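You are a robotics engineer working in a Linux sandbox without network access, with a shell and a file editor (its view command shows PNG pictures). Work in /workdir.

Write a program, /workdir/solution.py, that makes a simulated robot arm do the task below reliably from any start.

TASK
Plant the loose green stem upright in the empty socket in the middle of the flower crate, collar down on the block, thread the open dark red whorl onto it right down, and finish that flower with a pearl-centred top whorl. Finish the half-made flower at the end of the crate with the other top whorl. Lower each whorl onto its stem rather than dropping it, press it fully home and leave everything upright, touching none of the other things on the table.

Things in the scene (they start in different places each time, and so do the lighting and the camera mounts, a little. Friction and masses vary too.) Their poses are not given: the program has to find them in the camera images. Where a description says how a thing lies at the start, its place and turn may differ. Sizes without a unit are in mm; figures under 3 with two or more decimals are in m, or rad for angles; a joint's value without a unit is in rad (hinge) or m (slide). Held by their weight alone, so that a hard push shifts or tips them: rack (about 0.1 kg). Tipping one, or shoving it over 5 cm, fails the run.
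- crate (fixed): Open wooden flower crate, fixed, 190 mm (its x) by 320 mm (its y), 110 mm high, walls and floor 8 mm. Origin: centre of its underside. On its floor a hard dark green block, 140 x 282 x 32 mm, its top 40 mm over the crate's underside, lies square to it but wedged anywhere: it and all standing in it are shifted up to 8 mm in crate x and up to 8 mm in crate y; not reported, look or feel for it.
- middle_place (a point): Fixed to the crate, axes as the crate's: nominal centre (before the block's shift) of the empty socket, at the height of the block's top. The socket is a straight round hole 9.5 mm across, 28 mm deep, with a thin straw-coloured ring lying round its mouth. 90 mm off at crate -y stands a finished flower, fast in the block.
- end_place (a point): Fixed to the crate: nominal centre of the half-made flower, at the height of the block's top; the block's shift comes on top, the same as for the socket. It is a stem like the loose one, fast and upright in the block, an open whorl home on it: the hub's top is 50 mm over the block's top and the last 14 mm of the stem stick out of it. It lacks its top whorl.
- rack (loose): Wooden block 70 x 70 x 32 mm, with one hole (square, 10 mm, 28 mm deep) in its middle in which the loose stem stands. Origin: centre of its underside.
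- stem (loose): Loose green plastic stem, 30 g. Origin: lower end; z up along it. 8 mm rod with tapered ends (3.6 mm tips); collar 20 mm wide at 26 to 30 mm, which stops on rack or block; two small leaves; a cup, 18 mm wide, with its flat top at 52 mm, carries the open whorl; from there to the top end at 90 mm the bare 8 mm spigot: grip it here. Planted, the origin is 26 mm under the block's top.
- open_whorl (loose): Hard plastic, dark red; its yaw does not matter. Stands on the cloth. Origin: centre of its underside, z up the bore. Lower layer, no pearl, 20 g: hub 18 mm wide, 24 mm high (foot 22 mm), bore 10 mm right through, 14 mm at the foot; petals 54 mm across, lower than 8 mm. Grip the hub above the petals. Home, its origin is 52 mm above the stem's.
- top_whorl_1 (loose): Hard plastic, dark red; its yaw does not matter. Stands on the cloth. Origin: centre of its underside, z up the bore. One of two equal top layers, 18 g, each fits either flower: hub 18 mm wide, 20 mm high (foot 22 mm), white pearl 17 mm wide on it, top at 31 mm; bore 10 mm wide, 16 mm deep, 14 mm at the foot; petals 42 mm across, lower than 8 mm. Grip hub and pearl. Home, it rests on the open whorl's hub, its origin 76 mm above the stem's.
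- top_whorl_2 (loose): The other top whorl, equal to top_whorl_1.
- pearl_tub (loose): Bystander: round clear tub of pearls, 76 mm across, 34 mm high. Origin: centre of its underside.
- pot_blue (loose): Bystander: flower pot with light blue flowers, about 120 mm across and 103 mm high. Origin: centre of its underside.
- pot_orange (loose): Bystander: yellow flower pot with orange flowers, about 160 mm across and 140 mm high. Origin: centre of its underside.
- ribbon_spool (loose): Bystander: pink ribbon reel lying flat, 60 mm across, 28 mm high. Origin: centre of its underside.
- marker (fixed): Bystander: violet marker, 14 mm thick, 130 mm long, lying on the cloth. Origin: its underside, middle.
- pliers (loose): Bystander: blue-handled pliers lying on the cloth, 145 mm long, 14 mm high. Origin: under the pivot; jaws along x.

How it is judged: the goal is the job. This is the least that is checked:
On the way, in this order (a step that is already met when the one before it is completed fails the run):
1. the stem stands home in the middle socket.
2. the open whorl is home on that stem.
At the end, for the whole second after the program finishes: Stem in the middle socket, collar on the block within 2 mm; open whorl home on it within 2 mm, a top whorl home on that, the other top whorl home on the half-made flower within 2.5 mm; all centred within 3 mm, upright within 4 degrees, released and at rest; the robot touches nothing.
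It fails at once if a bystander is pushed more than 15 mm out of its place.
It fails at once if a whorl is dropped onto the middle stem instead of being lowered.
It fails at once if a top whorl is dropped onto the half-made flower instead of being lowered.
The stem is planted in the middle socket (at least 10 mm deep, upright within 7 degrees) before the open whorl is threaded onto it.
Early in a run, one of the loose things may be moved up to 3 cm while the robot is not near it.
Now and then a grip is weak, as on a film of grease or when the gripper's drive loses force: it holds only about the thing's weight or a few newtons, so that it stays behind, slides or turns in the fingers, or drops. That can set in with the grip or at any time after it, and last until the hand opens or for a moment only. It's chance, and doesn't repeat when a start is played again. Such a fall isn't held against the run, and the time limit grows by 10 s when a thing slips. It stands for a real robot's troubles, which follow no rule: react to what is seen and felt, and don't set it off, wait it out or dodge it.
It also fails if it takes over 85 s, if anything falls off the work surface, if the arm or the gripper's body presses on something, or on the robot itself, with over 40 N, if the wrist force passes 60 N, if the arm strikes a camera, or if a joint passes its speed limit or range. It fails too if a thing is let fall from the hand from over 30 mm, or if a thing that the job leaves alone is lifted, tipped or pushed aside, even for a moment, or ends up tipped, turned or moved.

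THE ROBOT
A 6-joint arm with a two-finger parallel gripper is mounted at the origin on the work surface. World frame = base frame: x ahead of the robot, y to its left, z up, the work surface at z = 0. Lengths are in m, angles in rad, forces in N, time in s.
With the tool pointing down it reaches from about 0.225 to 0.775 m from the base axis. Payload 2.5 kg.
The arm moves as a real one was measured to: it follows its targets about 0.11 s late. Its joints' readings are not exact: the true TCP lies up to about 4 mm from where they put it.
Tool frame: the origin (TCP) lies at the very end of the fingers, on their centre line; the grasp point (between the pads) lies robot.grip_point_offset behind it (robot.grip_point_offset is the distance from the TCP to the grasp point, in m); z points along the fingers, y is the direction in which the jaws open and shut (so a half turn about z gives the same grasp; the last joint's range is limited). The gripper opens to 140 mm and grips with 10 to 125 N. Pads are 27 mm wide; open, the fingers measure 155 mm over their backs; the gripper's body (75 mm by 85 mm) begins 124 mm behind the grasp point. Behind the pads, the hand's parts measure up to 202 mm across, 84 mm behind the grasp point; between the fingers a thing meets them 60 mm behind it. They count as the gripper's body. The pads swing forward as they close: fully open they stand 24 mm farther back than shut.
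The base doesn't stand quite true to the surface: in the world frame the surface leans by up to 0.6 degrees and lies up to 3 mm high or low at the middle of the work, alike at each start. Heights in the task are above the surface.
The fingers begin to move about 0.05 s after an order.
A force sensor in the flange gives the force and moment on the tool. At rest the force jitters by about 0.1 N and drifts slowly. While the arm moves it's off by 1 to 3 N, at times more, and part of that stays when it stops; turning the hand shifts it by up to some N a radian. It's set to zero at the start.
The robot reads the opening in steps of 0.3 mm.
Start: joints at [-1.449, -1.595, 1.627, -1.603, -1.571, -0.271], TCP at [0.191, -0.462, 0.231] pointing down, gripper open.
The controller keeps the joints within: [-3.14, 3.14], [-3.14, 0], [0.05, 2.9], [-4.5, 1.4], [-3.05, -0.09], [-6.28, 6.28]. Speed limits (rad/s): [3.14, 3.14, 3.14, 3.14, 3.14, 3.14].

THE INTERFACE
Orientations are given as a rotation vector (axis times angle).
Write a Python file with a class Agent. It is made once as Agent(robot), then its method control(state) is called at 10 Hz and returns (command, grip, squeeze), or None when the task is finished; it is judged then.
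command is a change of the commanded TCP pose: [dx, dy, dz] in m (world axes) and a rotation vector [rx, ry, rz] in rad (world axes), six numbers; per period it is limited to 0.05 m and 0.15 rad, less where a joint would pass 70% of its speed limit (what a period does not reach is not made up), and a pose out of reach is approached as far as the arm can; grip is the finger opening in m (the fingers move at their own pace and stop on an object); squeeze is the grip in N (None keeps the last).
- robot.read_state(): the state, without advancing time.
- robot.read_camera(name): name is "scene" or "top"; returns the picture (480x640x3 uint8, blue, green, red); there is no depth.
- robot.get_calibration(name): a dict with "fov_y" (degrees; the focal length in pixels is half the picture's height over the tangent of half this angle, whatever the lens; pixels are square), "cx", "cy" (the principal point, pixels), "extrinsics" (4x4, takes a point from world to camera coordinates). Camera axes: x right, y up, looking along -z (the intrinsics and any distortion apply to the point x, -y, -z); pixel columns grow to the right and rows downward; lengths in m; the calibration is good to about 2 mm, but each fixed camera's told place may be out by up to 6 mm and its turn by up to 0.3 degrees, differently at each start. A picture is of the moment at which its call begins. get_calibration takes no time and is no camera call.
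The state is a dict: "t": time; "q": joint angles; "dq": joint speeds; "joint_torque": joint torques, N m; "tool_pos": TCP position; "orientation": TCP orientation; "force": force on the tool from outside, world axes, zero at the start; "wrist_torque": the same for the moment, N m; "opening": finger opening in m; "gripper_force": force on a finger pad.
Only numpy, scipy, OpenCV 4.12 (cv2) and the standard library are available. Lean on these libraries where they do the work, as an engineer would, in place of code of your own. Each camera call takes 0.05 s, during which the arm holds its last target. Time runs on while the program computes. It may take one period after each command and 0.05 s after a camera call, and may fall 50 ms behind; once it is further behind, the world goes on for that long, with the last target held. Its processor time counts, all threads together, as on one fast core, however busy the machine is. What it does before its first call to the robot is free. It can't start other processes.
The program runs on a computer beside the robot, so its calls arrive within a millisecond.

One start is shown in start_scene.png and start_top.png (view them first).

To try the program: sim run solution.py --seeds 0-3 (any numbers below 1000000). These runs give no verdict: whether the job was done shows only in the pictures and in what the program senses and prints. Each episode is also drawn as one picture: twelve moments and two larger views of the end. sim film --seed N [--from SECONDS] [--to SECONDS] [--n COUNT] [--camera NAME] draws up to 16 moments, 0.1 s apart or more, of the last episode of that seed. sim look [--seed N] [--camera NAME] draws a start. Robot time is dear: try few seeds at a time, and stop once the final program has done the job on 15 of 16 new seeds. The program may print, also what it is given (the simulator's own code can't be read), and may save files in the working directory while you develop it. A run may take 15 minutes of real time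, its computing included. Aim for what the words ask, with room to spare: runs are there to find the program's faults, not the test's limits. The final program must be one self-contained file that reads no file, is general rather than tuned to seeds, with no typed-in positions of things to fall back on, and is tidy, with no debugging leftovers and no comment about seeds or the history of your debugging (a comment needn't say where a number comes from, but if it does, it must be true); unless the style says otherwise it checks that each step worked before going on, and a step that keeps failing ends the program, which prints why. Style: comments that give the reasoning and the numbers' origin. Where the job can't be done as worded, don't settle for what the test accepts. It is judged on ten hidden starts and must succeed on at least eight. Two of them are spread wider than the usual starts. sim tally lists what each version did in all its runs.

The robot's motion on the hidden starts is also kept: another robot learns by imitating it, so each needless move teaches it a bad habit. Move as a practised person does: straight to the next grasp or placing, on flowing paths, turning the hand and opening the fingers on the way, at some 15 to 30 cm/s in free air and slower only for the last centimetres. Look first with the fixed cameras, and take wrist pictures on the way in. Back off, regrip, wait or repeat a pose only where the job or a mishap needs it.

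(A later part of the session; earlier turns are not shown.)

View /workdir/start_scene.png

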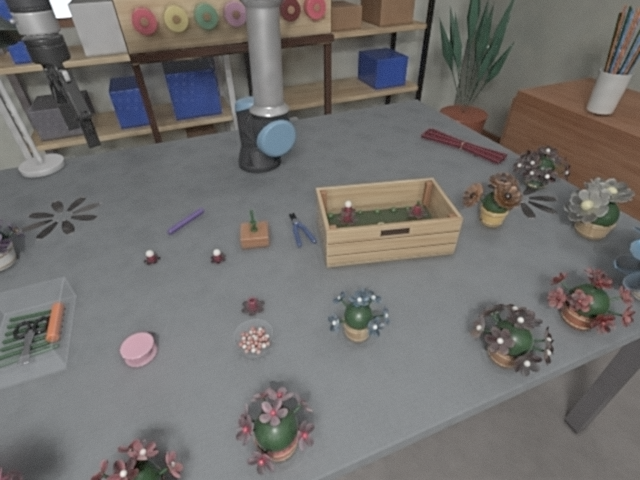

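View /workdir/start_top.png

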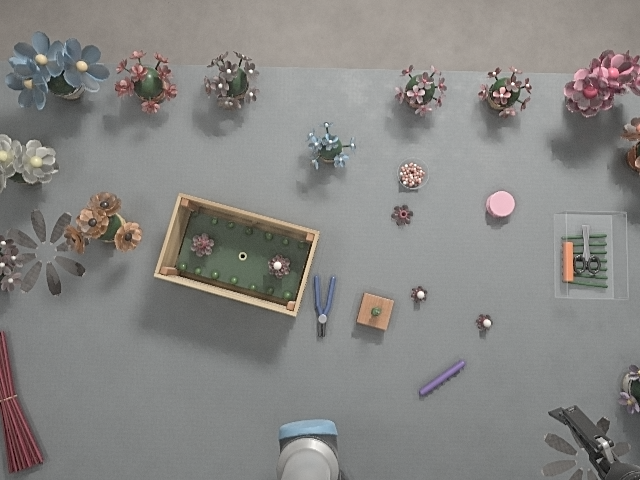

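```bash
cd /workdir && wc -l a_vision.py b_world.py c_agent.py && cat c_agent.py
```

```bash
cd /workdir && cat b_world.py; cat dev_tail.py inj_tail.py
```

```bash
cd /workdir && cat a_vision.py; cat lg.py rp.py t10.py; cat o1.txt | tail -80
```

```text
  319 a_vision.py
  330 b_world.py
  431 c_agent.py
 1080 total


# ---------------------------------------------------------------- moving

def ease(share):
    return (1 - np.cos(np.pi * share)) / 2


def resample(path, known_at, wanted_at):
    return np.column_stack([np.interp(wanted_at, known_at, axis) for axis in path.T])


def flowing_path(points, blends=(), end_speed=0.0):
    """Positions, one per period, along a polyline whose corners are rounded.

    blends gives for each inner point how far before and after it the rounding reaches.
    """
    pieces, here = [], points[0]
    u = np.linspace(0, 1, 40)[:, None]
    for before, corner, after, (lead, trail) in zip(points, points[1:], points[2:], blends):
        enter = corner + unit(before - corner) * min(lead, np.linalg.norm(here - corner))
        leave = corner + unit(after - corner) * min(trail, np.linalg.norm(after - corner))
        pieces += [here + u * (enter - here), (1 - u) ** 2 * enter + 2 * u * (1 - u) * corner + u ** 2 * leave]
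        here = leave
    path = np.vstack(pieces + [here + u * (points[-1] - here)])
    travelled = np.r_[0, np.cumsum(np.linalg.norm(np.diff(path, axis=0), axis=1))]
    if travelled[-1] < 1e-4:
        return path[-1:]
    s, ds = np.linspace(0, travelled[-1], 200, retstep=True)
    path = resample(path, travelled, s)

    # Slow down in the bends, and keep every change of speed within the acceleration.
    bend = np.linalg.norm(np.gradient(np.gradient(path, ds, axis=0), ds, axis=0), axis=1)
    limit = np.minimum(CRUISE_SPEED, np.sqrt(1.5 * ACCELERATION / (bend + 1e-6)))
    limit[0], limit[-1] = 0.0, end_speed
    speed = np.sqrt((limit ** 2 + 2 * ACCELERATION * np.abs(s - s[:, None])).min(axis=1))
    times = np.r_[0, np.cumsum(2 * ds / (speed[1:] + speed[:-1]))]
    ticks = np.linspace(0, times[-1], int(np.ceil(times[-1] / PERIOD)) + 1)[1:]
    return resample(path, times, ticks)


# How a kind of thing is handled: its width at the grip, the fingertips' height over its origin
# (4 to 6 mm clear of the cup or the petals), its own height, and how far it goes from first
# touch to home.
Part = namedtuple("Part", "width grip_height height travel")
STEM_PART = Part(width=0.008, grip_height=0.058, height=0.090, travel=0.026)
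OPEN_PART = Part(width=0.018, grip_height=0.012, height=0.024, travel=0.038)
TOP_PART = Part(width=0.018, grip_height=0.012, height=0.031, travel=0.014)
TURN_STEP = 0.10                    # rad a period: keeps the wrist under the controller's 70% cap
JAW_PLAY = 0.020                    # the jaws open this much wider than the thing
TRAVEL_HEIGHT = FLOWER_TOP + 0.025  # of the lowest point carried

# Where to try after a miss (x, y). Steps of 3.5 mm leave no gap for the socket's 3 mm catch,
# and x comes first because the scene camera measures y best.
SEARCH = 0.0035 * np.array([(1, 0), (-1, 0), (-0.5, 0.9), (0.5, 0.9), (0.5, -0.9), (-0.5, -0.9), (-2, 0), (2, 0),
                            (1.5, 0.9), (-1.5, 0.9), (-1.5, -0.9), (1.5, -0.9), (3, 0), (-3, 0)])


class Agent:
    """The job is written as generators that yield one command per period."""

    def __init__(self, robot):
        self.robot = robot
        self.state = robot.read_state()
        self.position = self.state["tool_pos"].copy()  # as commanded, like the angles
        jaws = Rotation.from_rotvec(self.state["orientation"]).apply([0, 1, 0])
        self.angles = np.array([np.arctan2(jaws[1], jaws[0]), 0.0])  # yaw and lean, see hand_frame
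        self.grip = self.state["opening"]
        self.recent_forces = deque(maxlen=9)
        self.held_width = None  # the opening read on the thing in hand
        self.in_hand = None     # gives that thing's origin in the hand's frame
        self.slide = 0.0        # how far it has slid down since
        self.world = None
        self.job = self.run()

    def control(self, state):
        self.state = state
        self.recent_forces.append(state["force"])
        try:
            return next(self.job, None)
        except Failure as failure:
            print("Stopped:", failure)
            return None

    # -- motions

    def step(self, position=None, angles=None):
        """The command that takes the commanded pose to a new one, or towards it if the turn is large."""
        shift = np.zeros(3) if position is None else position - self.position
        before = hand_frame(*self.angles)
        if angles is not None:
            self.angles = self.angles + limited(angles - self.angles, TURN_STEP)
        self.position = self.position + shift
        return np.r_[shift, (hand_frame(*self.angles) * before.inv()).as_rotvec()], self.grip, SQUEEZE

    def line(self, goal):
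        for point in flowing_path([self.position, goal]):
            yield self.step(point)

    def arc(self, goal, angles, height, rise, end_speed=0.0, watch=lambda to_go: None):
        """Up, across at the given height and down to goal(), turning the hand on the way.

        The first rise metres are straight up, and the last 2 cm straight down. goal is asked
        anew each period, and watch(level distance still to go) is called after each.
        """
        start, end = self.position, goal()
        span = flat_distance(start, end)
        height = max(height, end[2])

        def blend(point):
            # A rounded corner has made 7/8 of its height at 40% of its length, so 1.5 times the
            # free distance to the wall is safe. In the crate the next flower is 63 mm off.
            wall = self.world.crate_distance(point)
            free = wall - 0.035 if wall > 0 else 0.035
            return min(max(1.5 * free, 0.015), span / 2)

        points = [start, np.r_[start[:2], height], np.r_[end[:2], height], end]
        blends = [(max(height - start[2] - rise, 0), blend(start)), (blend(end), max(height - end[2] - 0.02, 0))]
        if start[2] >= height:
            points, blends = points[:1] + points[2:], blends[1:]
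        path = flowing_path(points, blends, end_speed)

        # The hand turns only while it is clear of both ends. A large turn slows the whole move.
        def clear(path):
            return np.flatnonzero((path[:, 2] >= min(height, start[2] + rise) - 1e-6)
                                  & (path[:, 2] >= min(height, end[2] + 0.06) - 1e-6))

        needed = 1.3 * np.linalg.norm(angles - self.angles) / TURN_STEP
        stretch = np.clip(needed / max(len(clear(path)), 1), 1, 2)
        ticks = np.linspace(0, len(path), int(len(path) * stretch) + 1)[1:]
        path = resample(np.vstack([start, path]), np.arange(len(path) + 1), ticks)
        first_clear, last_clear = clear(path)[[0, -1]] if len(clear(path)) else (0, 0)
        first, correction = self.angles, np.zeros(3)
        for i, point in enumerate(path):
            share = np.clip((i + 1 - first_clear) / (last_clear + 1 - first_clear), 0, 1)
            correction += limited(min(2 * share, 1) * (goal() - end) - correction, 0.008)
            yield self.step(point + correction, first + (share + ease(share)) / 2 * (angles - first))
            watch(flat_distance(point, end))
            while i == last_clear and np.linalg.norm(angles - self.angles) > 2 * TURN_STEP:
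                yield self.step(angles=angles)
        while np.linalg.norm(goal() - self.position) > 0.002:  # the goal moved late
            yield self.step(self.position + limited(goal() - self.position, 0.008), angles)

    def feel_down(self, lowest):
        """Creep down to a height or to a touch.

        Contact is stiff, about 20 N/mm, so the steps are kept to 1.2 mm a period.
        """
        zero = np.median(self.recent_forces, axis=0)
        while self.state["force"][2] - zero[2] < CONTACT_FORCE / 2:
            if self.position[2] <= lowest:
                return
            yield self.step(np.r_[self.position[:2], max(self.position[2] - 0.0012, lowest)])
        yield self.step(np.r_[self.position[:2], self.state["tool_pos"][2] + 0.0005])

    # -- the job

    def run(self):
        world = self.world = World(self.robot)

        def home(spot, height):
            return lambda: over_surface(spot.place, height)

        middle, end = home(world.socket, TOP_HOME), home(world.half_flower, TOP_HOME)
        yield from self.assemble("stem", STEM_PART, home(world.socket, STEM_HOME))
        yield from self.assemble("open whorl", OPEN_PART, home(world.socket, OPEN_HOME))
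        yield from self.assemble("top whorl 1", TOP_PART, middle)
        yield from self.assemble("top whorl 2", TOP_PART, end)
        yield from self.line(np.r_[self.position[:2], TRAVEL_HEIGHT + 0.01])
        yield self.step()
        # A pearl at the right height shows that everything under it is home too.
        picture = world.picture(world.scene)
        if not (world.pearl_is_home(picture, middle()) and world.pearl_is_home(picture, end())):
            raise Failure("the last look does not show both pearls home")

    def assemble(self, name, part, home):
        """Bring one thing home, with up to five tries."""
        take = self.pick(name, part)
        for _ in range(5):
            try:
                yield from take
                yield from self.carry(part, home)
                short = yield from self.insert(part, home)
                print(f"{self.state['t']:.1f} s, {name}: pressed home, {short * 1000:+.1f} mm from the expected height")
                yield from self.release(name, part)
                return
            except Mishap as mishap:
                print(f"{self.state['t']:.1f} s, {name}: {mishap}")
                take = yield from self.recover(name, part, home)
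                if take is None:
                    del self.world.loose[name]
                    return
        raise Failure(f"the {name} could not be put home in five tries")

    def pick(self, name, part, fallen=False):
        """Fetch an upright thing, looking once more on the way in case it has been moved."""
        world = self.world
        self.grip = part.width + JAW_PLAY
        calibrating = not world.sightings
        looks = [(0.22, world.top), (0.07, world.scene)] if calibrating else [(0.12, world.scene)]

        def goal():
            return world.loose[name].place + UP * part.grip_height

        def watch(to_go):
            # Open fingers just over the flowers give the best fit where it matters most.
            tcp = self.state["tool_pos"]
            leaving = FLOWER_TOP < tcp[2] < TRAVEL_HEIGHT and flat_distance(tcp, world.socket.place) < 0.03
            if looks and to_go < looks[0][0]:
                world.look_again(name, world.picture(looks.pop(0)[1]))
                if not looks and name not in world.seen_again:
                    raise Mishap("it is hidden, and may have been moved")
            elif leaving or calibrating and to_go > 0.005:
                state = self.robot.read_state()
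                world.sight_fingers(world.picture(world.scene), state)

        yaw, room = world.jaw_direction(goal(), self.grip)
        angles, rise = np.array([yaw, 0.0]), FLOWER_TOP + 0.005 - self.position[2]
        if flat_distance(self.position, goal()) < 0.045 and abs(yaw - self.angles[0]) < 0.4:
            looks.clear()  # a second try: it has just been looked at, and the hand is over it
            yield from self.arc(goal, self.angles, self.position[2], 0.0)
        elif fallen or room < -0.008:  # it may stand on something, or against something
            yield from self.reach_by_feel(goal(), yaw, part.height - part.grip_height + 0.002, room)
        else:
            yield from self.arc(goal, angles, TRAVEL_HEIGHT + 0.015, rise, watch=watch)
        if len(world.sightings) < 2 or not world.landmarks:
            raise Failure("the cameras could not be fitted to the arm")
        yield from self.close_on(part, lambda: world.loose[name].place)

    def reach_by_feel(self, tcp, yaw, clearance, room):
        """Go to tcp, creeping the last clearance metres, or all the way from the crate's rim if room is short."""
        above = np.r_[tcp[:2], tcp[2] + clearance if room > -0.008 else CRATE_TOP + 0.004]
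        yield from self.arc(lambda: above, np.array([yaw, 0.0]), TRAVEL_HEIGHT + 0.015,
                            FLOWER_TOP + 0.005 - self.position[2])
        yield from self.feel_down(tcp[2])
        if self.position[2] > tcp[2] + 0.006:
            raise Failure("there is no room for the fingers beside the thing")

    def close_on(self, part, origin):
        """Grip the thing whose origin is at origin(), and check the grip."""
        self.grip = 0.0
        for _ in range(2):
            yield self.step()
        if self.state["opening"] > part.width:
            yield self.step()
        # The pads give: a good grip reads 1 to 2.5 mm less than the thing's width.
        if not part.width - 0.004 < self.state["opening"] < part.width + 0.001:
            raise Mishap("the fingers did not close on it")
        self.held_width, self.slide = self.state["opening"], 0.0
        tcp, hand = self.position, hand_frame(*self.angles)
        # The jaws have centred it in their own direction, the hand's y.
        self.in_hand = lambda: hand.inv().apply(origin() - tcp) * [1, 0, 1]

    def load(self, angles=None):
        """From the TCP to the held thing's origin."""
        return hand_frame(*(self.angles if angles is None else angles)).apply(self.in_hand()) - UP * self.slide

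    def check_held(self):
        if self.state["opening"] < self.held_width - 0.003:
            self.held_width = None
            raise Mishap("it slipped out of the fingers")

    def carry(self, part, home):
        """Bring the held thing to 4 mm above its first touch."""
        world, start = self.world, self.position
        upright = self.angles[1] == 0
        # A leaning hand enters the crate with its body towards the arm's base.
        angles = self.angles if upright else np.array([JAWS_ACROSS * np.sign(self.angles[1]), self.angles[1]])

        def goal():
            return home() - self.load(angles) + UP * (part.travel + 0.004)

        def watch(to_go):
            self.check_held()
            # A grip that fails at lift-off is given up at once, while letting go does no harm.
            lifted = np.linalg.norm(self.state["tool_pos"] - start)
            if upright and lifted < 0.008 and self.state["gripper_force"] < 0.6 * SQUEEZE:
                self.held_width = None
                raise Mishap("the grip went weak")
            if part is STEM_PART and upright and self.position[2] > 0.14:
                state, picture = self.robot.read_state(), world.picture(world.scene)
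                self.slide += world.stem_slide(picture, state["tool_pos"] + self.load())
                if not self.slide:
                    origin = state["tool_pos"] + self.load()
                    world.sight_fingers(picture, state, [p + origin for p in STEM_MIDDLE + STEM_FOOT])

        # 30 mm straight up free the stem from the rack and a whorl from its neighbours.
        yield from self.arc(goal, angles, TRAVEL_HEIGHT - self.load(angles)[2], 0.030, 0.03, watch)

    def insert(self, part, home):
        """Press the held thing home, searching round the aim if it lands on top instead.

        Returns how far above the expected height the hand stopped.
        """
        seated = home() - self.load()
        zero = np.median(self.recent_forces, axis=0)
        # A stop this far above home means that it is not in. Lower down it is in, and has slid
        # in the fingers. The stem's allowance covers its sliding up as far as the cup.
        missed = part.travel - (0.010 if part is STEM_PART else 0.003)
        for offset in [None, *SEARCH]:
            if offset is not None:
                yield self.step(np.r_[self.position[:2], self.state["tool_pos"][2] + 0.002])
                yield self.step(np.r_[seated[:2] + offset, self.position[2] + 0.001])
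                yield self.step()
            yield from self.press(part, seated[2], zero)
            short = self.state["tool_pos"][2] - seated[2]
            if short < missed:
                return short
        raise Mishap("it would not go in")

    def press(self, part, seated, zero):
        """Go down to a firm stop, giving way sideways as the tapers guide the thing."""
        stopped_at, pause = np.inf, 0
        while True:
            self.check_held()
            force, height = self.state["force"] - zero, self.state["tool_pos"][2]
            to_go = self.position[2] - seated
            if to_go < -0.010:  # more than the fingers can slide before they meet cup or petals
                raise Mishap("nothing was felt under it")
            side = force * [1, 1, 0]
            give = limited(unit(side) * max(np.linalg.norm(side) - 1.0, 0) * 0.0002, 0.0008)  # 0.2 mm/N
            if pause:
                pause, down = pause - 1, 0.0
            elif force[2] > CONTACT_FORCE:
                if height - seated < 0.002 or stopped_at - height < 0.001:
                    return
                # Short of home: a taper may be wedged. Ease off, give way, and press once more.
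                stopped_at, pause, give, down = height, 2, 0.0, self.position[2] - height - 0.0005
            elif to_go < 0.002 or np.linalg.norm(force) > 2.5 or to_go > stopped_at - seated - 0.002:
                down = 0.001
            else:  # slowly where the tapers meet and just before home
                down = 0.002 if to_go < 0.006 or to_go > part.travel - 0.010 else 0.004
            yield self.step(self.position + give - UP * down)

    def release(self, name, part):
        """Open, and use the moment's rest to see whether the other things are where they were."""
        self.grip, self.held_width = part.width + JAW_PLAY, None
        yield self.step(np.r_[self.position[:2], self.state["tool_pos"][2]])
        del self.world.loose[name]
        if self.world.loose:
            picture = self.world.picture(self.world.top)
            for other in list(self.world.loose):
                self.world.look_again(other, picture)

    # -- mishaps

    def recover(self, name, part, home):
        """Find the thing again. Returns the motion that takes it up, or None if it is home."""
        world = self.world
        if self.held_width is not None:
            yield from self.put_down(world.free_place(), self.angles, part.grip_height)
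        self.grip = part.width + JAW_PLAY
        lost_at, was = self.position, world.loose[name].place
        if flat_distance(lost_at, was) < 0.03 and self.angles[1] == 0:
            # Most often it has stayed behind: stop just above it and look from the side.
            yield self.step()
            yield from self.line(np.r_[lost_at[:2], max(was[2] + part.height + 0.012, lost_at[2])])
            yield self.step()
            if world.look_again(name, world.picture(world.scene)):
                return self.pick(name, part)

        # Clear the top camera's view, as at the start.
        yield self.step()
        yield from self.arc(lambda: world.start, np.array([JAWS_ACROSS, 0.0]), TRAVEL_HEIGHT + 0.015,
                            FLOWER_TOP + 0.005 - self.position[2])
        yield self.step()
        world.overview = world.picture(world.top)
        lying = world.find_lying_stem() if part is STEM_PART else None
        if lying is not None:
            return self.pick_lying_stem(*lying)
        if world.is_home(name, home()):
            return None
        spot = world.find_fallen(name, lost_at)
        if spot is None:
            raise Failure(f"the {name} has fallen over or out of sight")
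        world.loose[name] = spot
        return self.pick(name, part, fallen=True)

    def put_down(self, place, angles, hang):
        """Set the held thing, which reaches hang below the TCP, down by feel with the TCP over place."""
        yield from self.arc(lambda: place + UP * (hang + 0.012), angles, TRAVEL_HEIGHT + hang,
                            FLOWER_TOP + hang - self.position[2], watch=lambda to_go: self.check_held())
        yield from self.feel_down(place[2] + max(hang - 0.008, 0.001))
        self.grip, self.held_width = self.held_width + JAW_PLAY, None
        yield self.step()

    def pick_lying_stem(self, origin, angle):
        """Lay a fallen stem on free cloth, take it with the hand leaning, and swing it upright.

        Where it fell there is seldom room to lean, and it may be propped up on something.
        """
        world = self.world
        self.grip = STEM_PART.width + 0.014
        yaw = (angle + np.pi / 2) % np.pi - np.pi  # square to the stem, within a quarter turn of JAWS_ACROSS
        floor = origin[2] - STEM_LYING

        def grip_point(along):
            return np.r_[(origin + along * heading(angle))[:2], floor + 0.002]

        def room(along):
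            return min(world.room(grip_point(along), yaw, self.grip, world.obstacles_near(grip_point(along))), 0.008)

        along = max((0.074, 0.005), key=room)  # on the spigot or below the collar, the 27 mm pads 8 mm clear
        yield from self.reach_by_feel(grip_point(along), yaw, 0.022, room(along))
        yield from self.close_on(STEM_PART, lambda: origin)

        # Lay it with the spigot towards -y, jaws along x.
        spigot_side = np.sign(np.cos(angle - (yaw - np.pi / 2)))  # +1: where a positive lean puts the body
        yaw, angle = (0.0 if spigot_side > 0 else -np.pi), -np.pi / 2
        place = world.free_place()
        yield from self.put_down(place + (along - 0.045) * heading(angle), np.array([yaw, 0.0]), 0.003)
        origin = over_surface(place - 0.045 * heading(angle), STEM_LYING)

        # At 50 degrees of lean a pad's low corner is 10.3 mm under the TCP. With that corner
        # 2 mm off the cloth the pads hold 14 mm of the spigot, and clear the cup.
        lean = np.radians(50) * spigot_side
        tcp = over_surface(origin + 0.063 * heading(angle), 0.0123)
        yield from self.line(self.position + UP * 0.030)
        yield from self.swing(tcp + UP * 0.018, np.array([yaw, lean]))
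        yield from self.feel_down(tcp[2])
        yield from self.close_on(STEM_PART, lambda: origin)
        yield from self.line(self.position + UP * 0.030)
        yield from self.swing(self.position + UP * 0.120, np.array([yaw, lean - np.radians(92.5) * spigot_side]))
        self.check_held()

    def swing(self, goal, angles):
        """Shift and turn together, easing in and out, at the pace that the turn allows."""
        start, first = self.position, self.angles
        count = int(np.linalg.norm(angles - first) / TURN_STEP * np.pi / 2) + 4
        for share in ease(np.linspace(0, 1, count + 1)[1:]):
            yield self.step(start + share * (goal - start), first + share * (angles - first))
```

```text


# ---------------------------------------------------------------- where things are

class Spot(namedtuple("Spot", "camera pixel height")):
    """A place as a camera saw it: a pixel and its known height over the work surface."""

    @property
    def place(self):
        return self.camera.locate(self.pixel, self.height)


class World:
    """The two cameras and what they have seen."""

    # Expected error of a camera's turn (rad) and shift (m) about each axis: a little under the
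    # task's bounds of 0.3 degrees and 6 mm, to which the arm's own error adds.
    CAMERA_ERROR = 0.004

    def __init__(self, robot):
        self.robot = robot
        self.top = Camera(robot.get_calibration("top"), blur=0.55)
        self.scene = Camera(robot.get_calibration("scene"), blur=0.9)
        self.fit = np.zeros(12)  # both cameras' corrections, in units of CAMERA_ERROR
        self.sightings = []      # TCP, its scene pixel, weight matrix
        self.landmarks = []      # top pixel, height, scene pixel
        self.start = robot.read_state()["tool_pos"]
        self.first_top, self.backdrop = self.picture(self.top), self.picture(self.scene)
        self.overview = self.first_top  # the latest top picture without the arm in the way
        self.seen_again = set()         # loose things found again since the first look
        self.find_crate()
        self.find_loose_things()

    def picture(self, camera):
        return Picture(camera, self.robot.read_camera("top" if camera is self.top else "scene"))

    # -- fitting the cameras to the arm

    def sight_fingers(self, picture, state, held=()):
        """Measure the fingertips in a scene picture taken in this state, and re-fit."""
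        if np.linalg.norm(state["tool_pos"] - self.start) < 0.06:
            return  # the hand itself is in the backdrop here
        reach = 3 if len(self.sightings) >= 3 else 8  # 8 pixels are 2 cm, more than all errors together
        seen = fit_fingers(picture, self.backdrop, state, reach, held)
        if seen is not None:
            # Neighbouring pixels share their noise. Shading shifts a sighting too: open fingers
            # by some 0.2 pixels, the stem by more, and alike in all its pictures.
            spread = np.linalg.cholesky(4 * seen[1] + (0.6 if held else 0.2) ** 2 * np.eye(2))
            self.sightings.append((state["tool_pos"], seen[0], np.linalg.inv(spread)))
            self.refit()

    def add_landmark(self, model, spot):
        """Tie the cameras together by a bright thing that the top one has seen."""
        reach = 3 if self.landmarks else 9
        pixel, misfit = fit_model(self.backdrop, model, spot.place, reach, self.backdrop.white)
        if misfit < 0.35:
            self.landmarks.append((spot.pixel, spot.height, pixel))
            self.refit()

    def refit(self):
        """The camera poses that best explain the fingertip sightings and the landmarks."""
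        sightings, landmarks = ([np.array(column) for column in zip(*rows)]
                                for rows in (self.sightings, self.landmarks))

        def apply(fit):
            self.fit = fit
            self.top.correct(fit[:6] * self.CAMERA_ERROR)
            self.scene.correct(fit[6:] * self.CAMERA_ERROR)

        def residual(fit):
            apply(fit)
            errors = []
            if sightings:
                tcps, pixels, weights = sightings
                errors.append(np.einsum("nij,nj->ni", weights, self.scene.project(tcps) - pixels))
            if landmarks:
                from_top, heights, pixels = landmarks
                errors.append((self.scene.project(self.top.locate(from_top, heights)) - pixels) / 0.2)
            errors = np.concatenate(errors).ravel()
            # Beyond about two sigma a measurement's pull stops growing: a glint can spoil one.
            return np.r_[fit, errors / (1 + (errors / 2) ** 2) ** 0.25]

        apply(least_squares(residual, self.fit, method="lm", ftol=1e-3, max_nfev=100).x)

    # -- the first look

    def find_crate(self):
        picture, top = self.first_top, self.top
        # The block is by far the largest green patch, and the socket is at its middle.
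        green = (smooth(picture.green, 1) > 0.05).astype(np.uint8)
        _, labels, stats, _ = cv2.connectedComponentsWithStats(green)
        block = np.argwhere(labels == 1 + np.argmax(stats[1:, cv2.CC_STAT_AREA]))[:, ::-1]
        middle = np.array(cv2.minAreaRect(block.astype(np.float32))[0])
        pixel, misfit = fit_model(picture, SOCKET, top.locate(middle, BLOCK_TOP), 14)
        if misfit > 0.4:
            raise Failure("the socket's ring was not found")
        self.socket = Spot(top, pixel, BLOCK_TOP)
        socket = self.socket.place

        pearls = top.locate(peaks(picture.spots, 0.25), TOP_HOME + PEARL_CENTRE)
        pearl = next((p for p in pearls if abs(flat_distance(p, socket) - FLOWER_PITCH) < 0.008), None)
        if pearl is None:
            raise Failure("the finished flower was not found")
        self.finished_flower = Spot(top, fit_model(picture, [PEARL], pearl - UP * PEARL_CENTRE, 1)[0], TOP_HOME)
        along = unit((socket - self.finished_flower.place)[:2])
        self.crate_axes = np.array([[along[1], -along[0]], along])

        # The half-made flower stands opposite the finished one: a not-green disc on the block.
        origin = over_surface(socket[:2] + FLOWER_PITCH * along, OPEN_HOME)
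        pixel, misfit = fit_model(picture, PETALS, origin, 6, picture.green)
        if misfit > 0.8:
            raise Failure("the half-made flower was not found")
        self.half_flower = Spot(top, pixel, OPEN_HOME)

    def find_loose_things(self):
        def outside(point):
            return in_reach(point) and self.crate_distance(point) > 0

        stem, whorl, tops = (list(itertools.islice(find(self.first_top, outside), count)) for find, count in
                             ((self.stems, 1), (self.open_whorls, 1), (self.top_whorls, 2)))
        if len(stem + whorl + tops) < 4:
            raise Failure("the stem and the three whorls were not all found")
        self.loose = dict(zip(("stem", "open whorl", "top whorl 1", "top whorl 2"), stem + whorl + tops))
        self.rack, self.first_whorls = stem[0], whorl + tops
        for spot in tops + [self.finished_flower]:
            self.add_landmark([PEARL], spot)
        self.add_landmark(SOCKET, self.socket)  # often hidden by the crate's wall

    # -- finding upright things; the generators yield those whose place is wanted, clearest first

    def stems(self, picture, wanted, height=STEM_IN_RACK):
        """Green ringed by wood, from above. The rack's outline gives the sharpest measure."""
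        for pixel in peaks(smooth(picture.green, 1.5), 0.04):
            origin = self.top.locate(pixel, height + 0.04) - UP * 0.04
            if not wanted(origin) or np.mean(around(picture.wood, pixel, 9, 12) > 0.05) < 0.8:
                continue
            # A square's edge directions all agree once their angles are multiplied by four.
            gx, gy = (around(cv2.Sobel(picture.wood, -1, *d), pixel, 11, 21) for d in ((1, 0), (0, 1)))
            angle = np.angle(np.sum((gx + 1j * gy) ** 4)) / 4
            edge = self.top.locate(pixel + heading(angle)[:2], height + 0.04) - origin
            turn = Rotation.from_rotvec(UP * np.arctan2(edge[1], edge[0]))
            rack = turn.apply(box((-0.035, 0.035), (-0.035, 0.035), (-height, RACK_TOP - height)))
            pixel, misfit = fit_model(picture, SPIGOT + STEM_MIDDLE + [rack], origin, 3, picture.wood, margin=3)
            if misfit < 0.3:
                yield Spot(self.top, pixel, height)

    def stem_from_side(self, picture):
        """The stem in its rack, by matching its green in the first scene picture. Its shape alone
        does not tell how far off it stands."""
        centre = tuple(self.scene.project(self.rack.place + UP * 0.055))
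        zoom, reach = 4, 16  # quarter pixels; 16 pixels cover a move of 3 cm
        then, now = (cv2.resize(cv2.getRectSubPix(np.maximum(p.green, 0), (16 + 2 * r, 36 + 2 * r), centre),
                                None, fx=zoom, fy=zoom) for p, r in ((self.backdrop, 0), (picture, reach)))
        mismatch, _, corner, _ = cv2.minMaxLoc(cv2.matchTemplate(now, then, cv2.TM_SQDIFF))
        pixel = self.scene.project(self.rack.place) + np.array(corner) / zoom - reach
        return Spot(self.scene, pixel, STEM_IN_RACK) if mismatch < 0.3 * np.sum(then ** 2) else None

    def open_whorls(self, picture, wanted, height=0.0):
        """A dark red patch without a pearl, with the bore in its middle."""
        camera = picture.camera
        for pixel in peaks(smooth(picture.red, 3), 0.12):
            origin = camera.locate(pixel, height + 0.012) - UP * 0.012
            if wanted(origin) and around(picture.spots, pixel, 0, 6).max() < 0.2:
                # From above the petals glint, but the bore in the hub's top shows clearly.
                model, margin = (OPEN_WHORL[:2], 0.3) if camera is self.top else (OPEN_WHORL, 2)
                pixel, misfit = fit_model(picture, model, origin, 3, margin=margin)
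                if misfit < 0.55:
                    yield Spot(camera, pixel, height)

    def top_whorls(self, picture, wanted, height=0.0):
        """A solid white spot with dark red next to it, and no tub of other pearls round it."""
        camera = picture.camera
        for pixel in peaks(picture.spots, 0.22):
            origin = camera.locate(pixel, height + PEARL_CENTRE) - UP * PEARL_CENTRE
            if (wanted(origin) and around(picture.red, pixel, 4, 8).mean() > 0.015
                    and around(picture.white, pixel, 0, 1).min() > 1.25 * around(picture.grey, pixel, 6, 8).mean()):
                pixel, misfit = fit_model(picture, [PEARL], origin, 1, picture.white)
                if misfit < 0.35:
                    yield Spot(camera, pixel, height)

    def find(self, name, picture, near, radius, height):
        """The named thing standing at this height within radius of near, or None."""
        if name == "stem" and picture.camera is self.scene:
            spot = self.stem_from_side(picture)
            return spot if spot is not None and flat_distance(spot.place, near) < radius else None
        finder = {"stem": self.stems, "open whorl": self.open_whorls}.get(name, self.top_whorls)
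        return next(finder(picture, lambda point: flat_distance(point, near) < radius, height), None)

    def look_again(self, name, picture):
        """Follow a loose thing that may have been moved by up to 3 cm. True if it was seen."""
        old = self.loose[name]
        new = self.find(name, picture, old.place, 0.04, old.height)
        # The first clear view from above stands unless the thing has plainly moved. The scene
        # camera looks along x, so it is least sure in that direction.
        tolerance = [0.002, 0.002] if picture.camera is self.top else [0.008, 0.004]
        if new is not None and (np.abs(new.place - old.place)[:2] > tolerance).any():
            self.loose[name] = new
        if new is not None:
            self.seen_again.add(name)
        return new is not None

    def stem_slide(self, picture, origin):
        """How far the carried stem hangs below the given origin; 0 unless it plainly does."""
        pixel = self.scene.project(origin + UP * 0.015)
        if around(self.backdrop.green, pixel, 0, 20).max() > 0.12:
            return 0.0  # green against green
        seen, misfit = fit_model(picture, STEM_MIDDLE + STEM_FOOT, origin - UP * 0.01, 6,
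                                 np.maximum(picture.green, 0), margin=3, uniform=True)
        down = (self.scene.project(origin - UP * 0.01) - self.scene.project(origin)) / 0.01
        slide = (seen - self.scene.project(origin)) @ down / (down @ down)
        return slide if misfit < 0.3 and slide > 0.005 else 0.0

    def pearl_is_home(self, picture, home):
        """Allowing for the whorl's play on the stem; 5 mm too high looks like 6 mm too far off."""
        spot = self.find("top whorl", picture, home, 0.01, TOP_HOME)
        return spot is not None and flat_distance(spot.place, home) < 0.006

    # -- after a fall

    def is_home(self, name, home):
        """Whether the overview shows that a thing has slid home by itself."""
        picture = self.overview
        if name == "stem":  # its collar hides the ring
            return around(picture.white, self.socket.pixel, 2, 4).mean() < 0.6 * around(
                self.first_top.white, self.socket.pixel, 2, 4).mean()
        if name == "open whorl":
            pixel, misfit = fit_model(picture, PETALS, home, 4, picture.green)
            return misfit < 0.7 and flat_distance(self.top.locate(pixel, OPEN_HOME), home) < 0.003
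        return self.pearl_is_home(self.picture(self.scene), home)

    def floor_at(self, point):
        if self.crate_distance(point) < 0:
            return BLOCK_TOP
        return RACK_TOP if flat_distance(point, self.rack.place) < 0.035 else 0.0

    def find_fallen(self, name, fell_at):
        """Find a thing standing upright in the overview, as near as may be to where it was lost."""
        taken = [spot.place for other, spot in self.loose.items() if other != name]
        taken += [spot.place for spot in (self.socket, self.finished_flower, self.half_flower)]
        if name == "stem":
            found = list(self.stems(self.overview, in_reach))
        else:
            finder, found = self.open_whorls if name == "open whorl" else self.top_whorls, []
            for floor in (0.0, RACK_TOP, BLOCK_TOP):
                found += finder(self.overview, lambda point: in_reach(point) and self.floor_at(point) == floor
                                and min(flat_distance(point, other) for other in taken) > 0.012, floor)
        return min(found, key=lambda spot: flat_distance(spot.place, fell_at), default=None)

    def find_lying_stem(self):
        """Origin and heading of the stem lying in the overview: a streak of new green."""
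        now, first = self.overview, self.first_top
        fresh = now.green * now.level - np.maximum(first.green * first.level, 0)
        streaks = cv2.morphologyEx((smooth(fresh, 1) > 0.025).astype(np.uint8), cv2.MORPH_CLOSE, np.ones((9, 9)))
        count, labels, stats, centres = cv2.connectedComponentsWithStats(streaks)  # closed over the dull leaves
        patches = [k for k in range(1, count) if in_reach(self.top.locate(centres[k], 0.0))]
        if not patches:
            return None
        rows, cols = np.nonzero(labels == max(patches, key=lambda k: stats[k, cv2.CC_STAT_AREA]))
        pixels = np.c_[cols, rows]
        floor = self.floor_at(self.top.locate(pixels.mean(axis=0), 0.02))
        points = self.top.locate(pixels, floor + 0.009)
        axis = np.linalg.svd(points - points.mean(axis=0), full_matrices=False)[2][0]
        along = (points - points.mean(axis=0)) @ axis
        if not 0.070 < np.ptp(along) < 0.110:
            return None
        middle = points.mean(axis=0) + axis * (along.min() + along.max()) / 2

        # The collar stands out sideways 17 mm from the middle; the spigot is bare there.
        def roughness(end):
            at = end * np.arange(0.011, 0.024, 0.001)[:, None, None] * axis
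            at = at + np.array([-0.008, -0.006, 0.006, 0.008])[:, None] * np.cross(UP, axis)
            change = cv2.remap(now.grey - first.grey, self.top.project(middle + at).astype(np.float32), None,
                               cv2.INTER_LINEAR)
            return np.abs(np.diff(change, axis=0)).sum()

        axis = axis * min((1, -1), key=roughness)
        return over_surface(middle - 0.045 * axis, floor + STEM_LYING), np.arctan2(axis[1], axis[0])

    # -- room for the hand

    def crate_distance(self, points):
        """Level distance from the crate's outside, negative within. Good to the block's 8 mm shift."""
        local = (points[..., :2] - self.socket.place[:2]) @ self.crate_axes.T
        return (np.abs(local) - CRATE_HALF).max(axis=-1)

    def clutter(self):
        """Points on whatever is not grey cloth in the overview."""
        coloured = (np.ptp(self.overview.bgr, axis=2) > 0.2) | (self.overview.grey < 0.4)
        return self.top.locate(np.argwhere(coloured)[:, ::-1], 0.02)

    def obstacles_near(self, tcp):
        """Points that the fingers could meet on their way down to tcp.

        Loose whorls do not count: their petals are low and keep their hubs far enough off.
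        """
        if self.crate_distance(tcp) < 0:
            rim = turned((PETAL_RADIUS, 0))
            return np.vstack([rim + spot.place for spot in (self.finished_flower, self.half_flower)])
        points = self.clutter() if tcp[2] < RACK_TOP + 0.01 else np.empty((0, 3))
        points = points[np.linalg.norm((points - tcp)[:, :2], axis=1) < 0.06]
        for place in [tcp] + [spot.place for spot in self.first_whorls]:
            points = points[np.linalg.norm((points - place)[:, :2], axis=1) > PETAL_RADIUS + 0.002]
        return points

    def room(self, tcp, yaw, opening, obstacles):
        """Least gap between the upright hand and the crate's walls or the obstacles."""
        axes = hand_frame(yaw).as_matrix()[:2, :2]
        # The hand widens above the tips; this is its size at the height of the crate's rim.
        half_length = opening / 2 + np.interp(CRATE_TOP - tcp[2], [0.03, 0.05, 0.10], [0.012, 0.030, 0.045])
        wall = self.crate_distance(tcp[:2] + box((-0.02, 0.02), (-half_length, half_length)) @ axes.T)
        to_wall = wall.min() if self.crate_distance(tcp) > 0 else -wall.max() - 0.008
        gaps = np.abs((obstacles - tcp)[:, :2] @ axes) - [FINGER_HALF_WIDTH, opening / 2 + FINGER_THICKNESS]
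        return min(to_wall - 0.008, gaps.max(axis=1).min(initial=1))

    def jaw_direction(self, tcp, opening):
        """The yaw nearest JAWS_ACROSS that leaves the hand 8 mm of room, or else the most; and that room."""
        obstacles = self.obstacles_near(tcp)
        options = [(yaw, min(self.room(tcp, yaw, opening, obstacles), 0.008))
                   for yaw in JAWS_ACROSS + np.radians(np.arange(-90, 91, 10))]
        # Each millimetre of room is worth half a radian of turning.
        return min(options, key=lambda option: abs(option[0] - JAWS_ACROSS) - 500 * option[1])

    def free_place(self):
        """The emptiest cloth at a handy reach, with room on its -y side for the hand to lean."""
        clutter = self.clutter()[::5, :2]
        places = box(np.arange(0.32, 0.58, 0.02), np.arange(-0.34, -0.08, 0.02))
        places = places[self.crate_distance(places) > 0.08]
        gaps = [min(np.linalg.norm(clutter - place - [0, dy], axis=1).min() for dy in (0.04, 0, -0.05))
                for place in places]
        return over_surface(places[np.argmax(gaps)], 0.0)


import pickle as _pk, time as _tm, os as _os, traceback as _tb
_Agent=Agent
class _R:
    def __init__(s,r): s.r=r; s.pics=[]; s.grip_point_offset=r.grip_point_offset
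    def read_state(s): return s.r.read_state()
    def get_calibration(s,n): return s.r.get_calibration(n)
    def read_camera(s,n):
        st=s.r.read_state(); im=s.r.read_camera(n); s.pics.append((n,st,im)); return im
class Agent(_Agent):
    def __init__(s,r):
        s.rr=_R(r); s.tr=[]; s.cal={c:r.get_calibration(c) for c in('top','scene')}; s.id='%d'%(_tm.time()*1e4%1e10); print('log',s.id)
        s.fh=open('d/r%s.pkl'%s.id,'wb'); _pk.dump(s.cal,s.fh); s.slow=0
        super().__init__(s.rr)
    def control(s,st):
        t=_tm.process_time()
        try: c=super().control(st)
        except Exception: print(_tb.format_exc()); c=None
        _pk.dump((st,s.position.copy(),s.grip,_tm.process_time()-t,s.rr.pics),s.fh); s.fh.flush(); s.rr.pics=[]
        if c is None and s.world:
            w=s.world; print('n',len(w.sightings),len(w.landmarks),'end %.1f'%st['t'])
        return c
    def press(s,part,seated,zero):
        p0=s.position.copy()
        yield from super().press(part,seated,zero)
        print('  press %.1f'%s.state['t'],(np.r_[(s.position-p0)[:2],s.state['tool_pos'][2]-seated]*1e3).round(1),(s.state['force']-zero).round(1),'slide %.1f'%(s.slide*1e3),'yaw %.0f'%np.degrees(s.angles[0]))
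_la=World.look_again
def _la2(w,n,p):
    o=w.loose[n];r=_la(w,n,p)
    if w.loose[n] is not o: print('  moved',n,'top' if p.camera is w.top else 'scene',((w.loose[n].place-o.place)*1e3).round(1))
    if not r and p.camera is w.scene: print('  unseen',n)
    return r
World.look_again=_la2
_A2=Agent
class Agent(_A2):
    """fault injection"""
    def __init__(s,r):
        super().__init__(r); s.done=set(); s.rng=np.random.default_rng()
    def carry(s,part,home):
        drop = part in DROP and part not in s.done
        n=s.rng.integers(*DROP[part]) if drop else -9
        for i,c in enumerate(super().carry(part,home)):
            if i>=n>=0:
                if i==n: s.done.add(part); print('INJECT drop at',s.state['tool_pos'].round(3))
                if i<n+2: c=(c[0],part.width+.003,c[2])
            yield c
    def insert(s,part,home):
        off=np.zeros(3)
        if part in MISS and ('m',part) not in s.done:
            s.done.add(('m',part)); off=heading(s.rng.uniform(0,6.3))*MISS[part]; print('INJECT miss',(off*1e3).round(1))
            yield s.step(s.position+off); yield s.step()
        yield from super().insert(part,lambda:home()+off)
```

```text
"""Assemble two flowers in a crate with a six-joint arm and two fixed cameras.

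The socket catches the stem's tip within 3 mm, but the cameras' told poses and the arm's
readings together are out by up to a centimetre. So, while the hand fetches and carries the
stem, the scene camera is fitted to the arm by sighting the fingertips, and the top camera is
tied to the scene camera by the pearls that both see. Things are kept as pixels and turned into
places with the latest fit. The last millimetres are done by feel.

Lengths are in m, in the arm's own coordinates. The things' dimensions are the task's.
"""
import itertools
from collections import deque, namedtuple
from functools import cached_property

import cv2
import numpy as np
from scipy.optimize import least_squares
from scipy.spatial.transform import Rotation
from scipy.special import ndtr

cv2.setNumThreads(1)  # all threads are charged to the program's time

UP = np.array([0.0, 0.0, 1.0])

# Heights above the work surface, from the task's dimensions.
BLOCK_TOP = 0.040
CRATE_TOP = 0.110
CRATE_HALF = np.array([0.095, 0.160])
RACK_TOP = 0.032
STEM_IN_RACK = RACK_TOP - 0.026     # the stem's origin, collar on the rack
STEM_HOME = BLOCK_TOP - 0.026
STEM_LYING = 0.011                  # the stem's origin when it lies on collar and cup
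OPEN_HOME = STEM_HOME + 0.052
TOP_HOME = STEM_HOME + 0.076
PEARL_CENTRE = 0.0225               # over a top whorl's origin: top at 31, radius 8.5
FLOWER_TOP = TOP_HOME + 0.031       # the highest thing the hand has to cross
FLOWER_PITCH = 0.090                # socket to finished flower
PETAL_RADIUS = 0.027

# Fingertip plates as the cameras see them (fitted to pictures of the hand).
FINGER_HALF_WIDTH = 0.0125
FINGER_THICKNESS = 0.0065
FINGER_END = 0.001                  # the visible end lies this far behind the TCP

PERIOD = 0.1
CRUISE_SPEED = 0.30
ACCELERATION = 0.7
CONTACT_FORCE = 6.0                 # twice the 3 N by which the force sensor is off in motion
SQUEEZE = 20.0                      # a light grip will do: the parts weigh 0.3 N at most
JAWS_ACROSS = -np.pi / 2            # jaws along y: the scene camera looks between the fingers


class Failure(Exception):
    """The job cannot go on; the text says why."""


class Mishap(Exception):
    """Something went wrong that another try may put right."""


# ---------------------------------------------------------------- geometry

def unit(vector):
    return vector / max(np.linalg.norm(vector), 1e-12)


def limited(vector, length):
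    return unit(vector) * min(np.linalg.norm(vector), length)


def flat_distance(a, b):
    return np.linalg.norm((a - b)[:2])


def in_reach(point):
    """Within the arm's reach of 0.225 to 0.775 m, give or take, and short of the table's back and
    left edges, where other red and green things stand."""
    return 0.2 < np.hypot(*point[:2]) < 0.8 and point[0] > 0.15 and point[1] < 0.55


def surface(points):
    """Height of the work surface under points. Its lean against the base is alike at each
    start; this plane fits fingertip touches at seven places to about 0.5 mm."""
    return 0.00045 - 0.0053 * (points[..., 0] - 0.5) - 0.0024 * points[..., 1]


def over_surface(point, height):
    return np.r_[point[:2], surface(point) + height]


def heading(angle):
    return np.array([np.cos(angle), np.sin(angle), 0.0])


def hand_frame(yaw, lean=0.0):
    """The hand with its jaws opening in the level direction yaw. It points down, or leans
    about the jaw axis with its body towards heading(yaw - 90 degrees)."""
    jaws = heading(yaw)
    return Rotation.from_matrix(np.c_[np.cross(jaws, -UP), jaws, -UP]) * Rotation.from_rotvec([0, lean, 0])


def box(*extents):
    return np.array(list(itertools.product(*extents)))


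def turned(*profile):
    """Points on a convex solid of revolution about z, given as (radius, z) pairs."""
    a = np.linspace(0, 2 * np.pi, 16, endpoint=False)
    return np.vstack([np.c_[r * np.cos(a), r * np.sin(a), np.full(16, z)] for r, z in profile])


# Each model is a list of convex parts, nearest to a camera above first.
# The petal discs are drawn smaller than the petal tips, as there are gaps between the petals.
PEARL = turned(*[(0.0085 * np.cos(a), PEARL_CENTRE + 0.0085 * np.sin(a))
                 for a in np.linspace(-0.3, 1.45, 7)])
OPEN_WHORL = [turned((0.005, 0.024)), turned((0.009, 0.024)),
              turned((0.009, 0.004), (0.009, 0.024)), turned((0.024, 0.001))]
PETALS = [turned((0.025, 0.004))]
SOCKET = [turned((0.00475, 0.0)), turned((0.009, 0.0))]
SPIGOT = [turned((0.004, 0.052), (0.004, 0.084), (0.0018, 0.090))]
STEM_MIDDLE = [turned((0.004, 0.044), (0.009, 0.050), (0.009, 0.052)),  # cup
               turned((0.005, 0.030), (0.006, 0.044)),                  # rod and leaves
               turned((0.010, 0.026), (0.010, 0.030))]                  # collar
STEM_FOOT = [turned((0.0018, 0.0), (0.004, 0.006), (0.004, 0.026))]


def finger_setback(opening):
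    """How far the tips stand behind the TCP: modelled as a 100 mm link that gives 24 mm fully open."""
    return 0.1 * (np.sqrt(1 - 0.05 ** 2) - np.sqrt(1 - (opening / 0.2 - 0.05) ** 2))


# ---------------------------------------------------------------- pictures

class Camera:
    """Pinhole camera: the told pose plus a small fitted turn and shift."""

    def __init__(self, calibration, blur):
        self.focal = 240 / np.tan(np.radians(calibration["fov_y"]) / 2)
        self.centre = np.array([calibration["cx"], calibration["cy"]])
        pose = np.linalg.inv(calibration["extrinsics"])
        self.told_axes = pose[:3, :3] * [1, -1, -1]  # x right, y down, z ahead
        self.told_eye = pose[:3, 3]
        self.blur = blur  # width of an edge in its pictures, pixels
        self.correct(np.zeros(6))

    def correct(self, turn_and_shift):
        self.axes = cv2.Rodrigues(turn_and_shift[:3])[0] @ self.told_axes
        self.eye = self.told_eye + turn_and_shift[3:]

    def project(self, points):
        p = (points - self.eye) @ self.axes
        return self.centre + self.focal * p[..., :2] / p[..., 2:]

    def locate(self, pixels, height):
        """Where the pixels' rays are the given height over the work surface."""
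        rays = (pixels - self.centre) / self.focal @ self.axes[:, :2].T + self.axes[:, 2]
        fall = rays[..., 2] - (surface(self.eye + rays) - surface(self.eye))
        return self.eye + rays * ((height + surface(self.eye) - self.eye[2]) / fall)[..., None]


class Picture:
    """One picture, scaled so that the cloth is (1, 1, 1) under any light, and its colour maps."""

    def __init__(self, camera, raw):
        self.camera = camera
        cloth = np.median(raw[120:400:6, 100:540:6].reshape(-1, 3), axis=0)
        self.bgr = cv2.transform(raw.astype(np.float32), np.diag(1 / cloth))
        self.b, self.g, self.r = cv2.split(self.bgr)
        self.grey = (self.b + self.g + self.r) / 3
        self.level = self.grey + 0.15  # keeps the noise of dark pixels out of the colour ratios

    @cached_property
    def wood(self):
        return np.minimum(self.r - self.g, self.g - self.b) / self.level

    @cached_property
    def green(self):
        return (self.g - np.maximum(self.r, self.b)) / self.level

    @cached_property
    def red(self):
        """Dark red only: wood is too yellow, the marker too blue, the reel too light."""
        yellow = np.maximum(self.g - self.b, 0)
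        violet = np.maximum(self.b - self.r, 0)
        return np.maximum(self.r - self.g - 2 * yellow - 2 * violet, 0) / self.level * (self.g < 0.95)

    @cached_property
    def white(self):
        return np.minimum(np.minimum(self.b, self.g), self.r)

    @cached_property
    def spots(self):
        """High on white spots of a pearl's size, about 7 pixels across."""
        return smooth(self.white, 2) - smooth(self.white, 5)


class Outline:
    """Convex outline of projected points."""

    def __init__(self, pixels):
        self.corners = pixels[cv2.convexHull(pixels.astype(np.float32), returnPoints=False)[:, 0]]
        edges = np.roll(self.corners, -1, axis=0) - self.corners
        self.normals = edges[:, ::-1] * [1, -1] / np.linalg.norm(edges, axis=1, keepdims=True)
        self.offsets = (self.corners * self.normals).sum(axis=1)

    def distance(self, pixels):
        """Positive outside."""
        return (pixels @ self.normals.T - self.offsets).max(axis=1)


def pixels_near(outlines, margin):
    """The picture's pixels within a margin of the outlines."""
    corners = np.vstack([o.corners for o in outlines])
    low = np.maximum(corners.min(axis=0) - margin, 0).astype(int)
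    high = np.minimum(corners.max(axis=0) + margin + 1, [640, 480]).astype(int)
    high = np.maximum(high, low)
    grid = np.mgrid[low[0]:high[0], low[1]:high[1]].reshape(2, -1).T
    return grid[np.min([o.distance(grid) for o in outlines], axis=0) < margin]


def align(image, outlines, pixels, blur, reach, backdrop=None, uniform=False):
    """Find the pixel shift that lays flat-coloured outlines best over an image.

    The colours (a single one if uniform) are solved for at every shift, so the light does not
    matter. Behind the outlines lies a plain colour, or the backdrop image. Returns the shift,
    its covariance, and the share of the image's departure from the backdrop left unexplained.
    """
    def layers(at):
        clear, columns = np.ones(len(at)), []
        for outline in outlines:
            cover = ndtr(-outline.distance(at) / blur)
            columns.append(cover * clear)
            clear = clear * (1 - cover)
        return np.linalg.qr(np.array([1 - clear] if uniform else columns).T)[0], clear

    def without(values, behind):
        return values - behind * (values * behind).sum(-1, keepdims=True) / (behind ** 2).sum(-1, keepdims=True)

    def remainder(values, behind, nudge):
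        """What neither the outlines nor the backdrop explain; the last axis runs over the pixels."""
        basis, clear = layers(pixels - nudge)
        behind = behind * clear
        return without(values - values @ basis @ basis.T, behind - behind @ basis @ basis.T)

    # Search by whole pixels, then refine.
    shifts = np.mgrid[-reach:reach + 1, -reach:reach + 1].reshape(2, -1).T
    cols, rows = np.clip(pixels + shifts[:, None], 0, [639, 479]).transpose(2, 0, 1)
    values = np.atleast_3d(image)[rows, cols].transpose(0, 2, 1).astype(float)
    behind = np.ones_like(values[:, :1]) if backdrop is None else backdrop[rows, cols].transpose(0, 2, 1) + 1e-3
    total = (without(values, behind) ** 2).sum(axis=(1, 2))
    best = np.argmin(((remainder(values, behind, 0) ** 2).sum(axis=(1, 2)) + 1e-6) / (total + 1e-6))
    fit = least_squares(lambda nudge: remainder(values[best], behind[best], nudge).ravel(), np.zeros(2),
                        method="lm", xtol=1e-2, ftol=1e-3, max_nfev=24)
    covariance = np.linalg.inv(fit.jac.T @ fit.jac + 1e-9 * np.eye(2)) * np.mean(fit.fun ** 2)
    misfit = (2 * fit.cost + 1e-6) / (total[best] + 1e-6) if np.abs(fit.x).max() < 1.5 else 1.0
    return shifts[best] + fit.x, covariance * values.shape[1], misfit  # the channels share their noise


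def fit_model(picture, model, origin, reach, image=None, margin=2, uniform=False):
    """Pixel of the origin of an upright model that stands near origin, and the misfit."""
    camera = picture.camera
    outlines = [Outline(camera.project(part + origin)) for part in model]
    pixels = pixels_near(outlines, margin)
    if len(pixels) < 30:
        return camera.project(origin), 1.0
    image = picture.bgr if image is None else image
    shift, _, misfit = align(image, outlines, pixels, camera.blur, reach, uniform=uniform)
    return camera.project(origin) + shift, misfit


def fit_fingers(picture, backdrop, state, reach, held=()):
    """Pixel of the TCP and its covariance, or None where the fingertips are hidden or faint.

    held lists the parts of a thing that hangs below the fingertips; they are fitted along.
    """
    camera, tcp = picture.camera, state["tool_pos"]
    axes = Rotation.from_rotvec(state["orientation"]).as_matrix()
    tip = tcp - axes[:, 2] * (finger_setback(state["opening"]) + FINGER_END)
    inner = state["opening"] / 2
    near_side = 1 if (camera.eye - tcp) @ axes[:, 1] > 0 else -1

    def plate(side, half_width, depths, zs):
        corners = box((-half_width, half_width), [side * (inner + d) for d in depths], zs)
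        return Outline(camera.project(tip + corners @ axes.T))

    # Only the last 24 mm of each finger are used: from 33 mm on, the linkage thickens it.
    sides, whole = (near_side, -near_side), (0, FINGER_THICKNESS)
    held = [Outline(camera.project(part)) for part in held]
    pixels = pixels_near([plate(s, FINGER_HALF_WIDTH, whole, (-0.024, 0)) for s in sides] + held, 3)
    linkage = [plate(s, 0.018, (0, 0.016), (-0.060, -0.033)) for s in sides]
    linkage += [plate(s, 0.020, (0, 0.035), (-0.140, -0.055)) for s in sides]
    pixels = pixels[np.min([o.distance(pixels) for o in linkage], axis=0) > 1]
    if len(pixels) < 90:
        return None
    outlines = []
    for side in sides:  # the broad face that shows is lit differently from the narrow one
        face = FINGER_THICKNESS if side == near_side else 0
        outlines += [plate(side, FINGER_HALF_WIDTH, (face,), (-0.06, 0)),
                     plate(side, FINGER_HALF_WIDTH, whole, (-0.06, 0))]
    shift, covariance, misfit = align(picture.bgr, outlines + held, pixels, camera.blur, reach, backdrop.bgr)
    return (camera.project(tcp) + shift, covariance) if misfit < 0.2 else None


def peaks(score, floor):
    """Pixels of the local maxima above a floor, best first."""
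    rows, cols = np.nonzero((score >= cv2.dilate(score, np.ones((11, 11), np.uint8))) & (score > floor))
    return np.c_[cols, rows][np.argsort(-score[rows, cols])]


def smooth(image, sigma):
    return cv2.GaussianBlur(image, (0, 0), sigma)


def around(image, pixel, inner, outer):
    """Values in a ring about a pixel."""
    offsets = np.mgrid[-outer:outer + 1, -outer:outer + 1].reshape(2, -1).T
    radius = np.hypot(*offsets.T)
    at = np.clip(offsets[(radius >= inner) & (radius <= outer)] + np.round(pixel).astype(int), 0, [639, 479])
    return image[at[:, 1], at[:, 0]]
import pickle,sys,numpy as np
np.set_printoptions(precision=1,suppress=True,linewidth=220)
def load(i):
    f=open(f'd/r{i}.pkl','rb');cal=pickle.load(f);L=[]
    try:
        while 1:L.append(pickle.load(f))
    except EOFError: pass
    return cal,L
if __name__=='__main__':
    cal,L=load(sys.argv[1]);a,b=map(float,sys.argv[2:4])
    for st,p,g,cpu,pics in L:
        if a<=st['t']<=b: print('%.2f'%st['t'],st['tool_pos']*1e3,'next',p*1e3,'F',st['force'],'M',(st['wrist_torque']*100),'op %.1f/%.0f gf %.1f cpu %.0f'%(st['opening']*1e3,g*1e3,st['gripper_force'],cpu*1e3),[x[0] for x in pics])
from t4 import *
import sys
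def replay(i):
    cal,L=load(i);P=[p for l in L for p in l[4]]
    w=World(R({p[0]:(cal[p[0]],p[1],p[2]) for p in P[:2]}))
    tg=None
    for l in L[1:]:
        if l[2]==0 and tg is None: tg=l[1]
        if tg is not None and l[2]>.02 and l[1][1]>w.socket.place[1]-.02: break
        for n,st,im in l[4]:
            if n!='scene': continue
            pic=Picture(w.scene,im)
            if st['opening']>.02:
                if tg is None: w.sight_fingers(pic,st)
            else:
                o=st['tool_pos']+(w.loose['stem'].place-tg)*[1,0,1]
                w.sight_fingers(pic,st,[p+o for p in STEM_MIDDLE+STEM_FOOT])
    return w,L,P
if __name__=='__main__':
  for i in re.findall(r'log (\d+)',open('o1.txt').read()):
    w,L,P=replay(i);pic=Picture(w.scene,P[-1][2]);o=[]
    for sp in (w.finished_flower,w.socket,w.half_flower):
        h=over_surface(sp.place,TOP_HOME);u,m=fit_model(pic,[PEARL],h,3,pic.white);o+=[(w.scene.locate(u,TOP_HOME)-h)[:2]*1e3,round(m,2),w.pearl_is_home(pic,h)]
    print(i,'sym',(w.half_flower.place+w.finished_flower.place-2*w.socket.place)[:2]*1e3,*o,len(w.landmarks))
from rp import *
from u import crop
np.set_printoptions(precision=2)
T=[]
for i in re.findall(r'log (\d+)',open('o1.txt').read()):
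    w,L,P=replay(i);pic=Picture(w.scene,P[-1][2]);st=P[-1][1]
    f=fit_fingers(pic,w.backdrop,st,3)
    print(i,'last fingers',f and f[0]-w.scene.project(st['tool_pos']),'tcp-aim',(st['tool_pos']-w.half_flower.place)[:2]*1e3)
    print('   lat',np.array([(u-w.scene.project(p))[0] for p,u,_ in w.sightings]))
    print('   ver',np.array([(u-w.scene.project(p))[1] for p,u,_ in w.sightings]))
    print('   lm',*[v-w.scene.project(w.top.locate(u,h)) for u,h,v in w.landmarks])
    u=np.round(w.scene.project(w.socket.place+UP*.07));t=cv2.resize(cv2.getRectSubPix(P[-1][2],(110,56),(u[0]+.5,u[1]+.5)),None,fx=8,fy=8,interpolation=2)
    for sp in (w.finished_flower,w.socket,w.half_flower):
        for z in(.078,.1125): cv2.circle(t,tuple(((w.scene.project(over_surface(sp.place,z))-u-.5+[55,28])*8).astype(int)),2,(0,200,0),-1)
    T.append(t)
cv2.imwrite('m.png',np.vstack([np.hstack(T[i:i+2]) for i in range(0,len(T),2)]))
log 2229116021
log 2230749246
```

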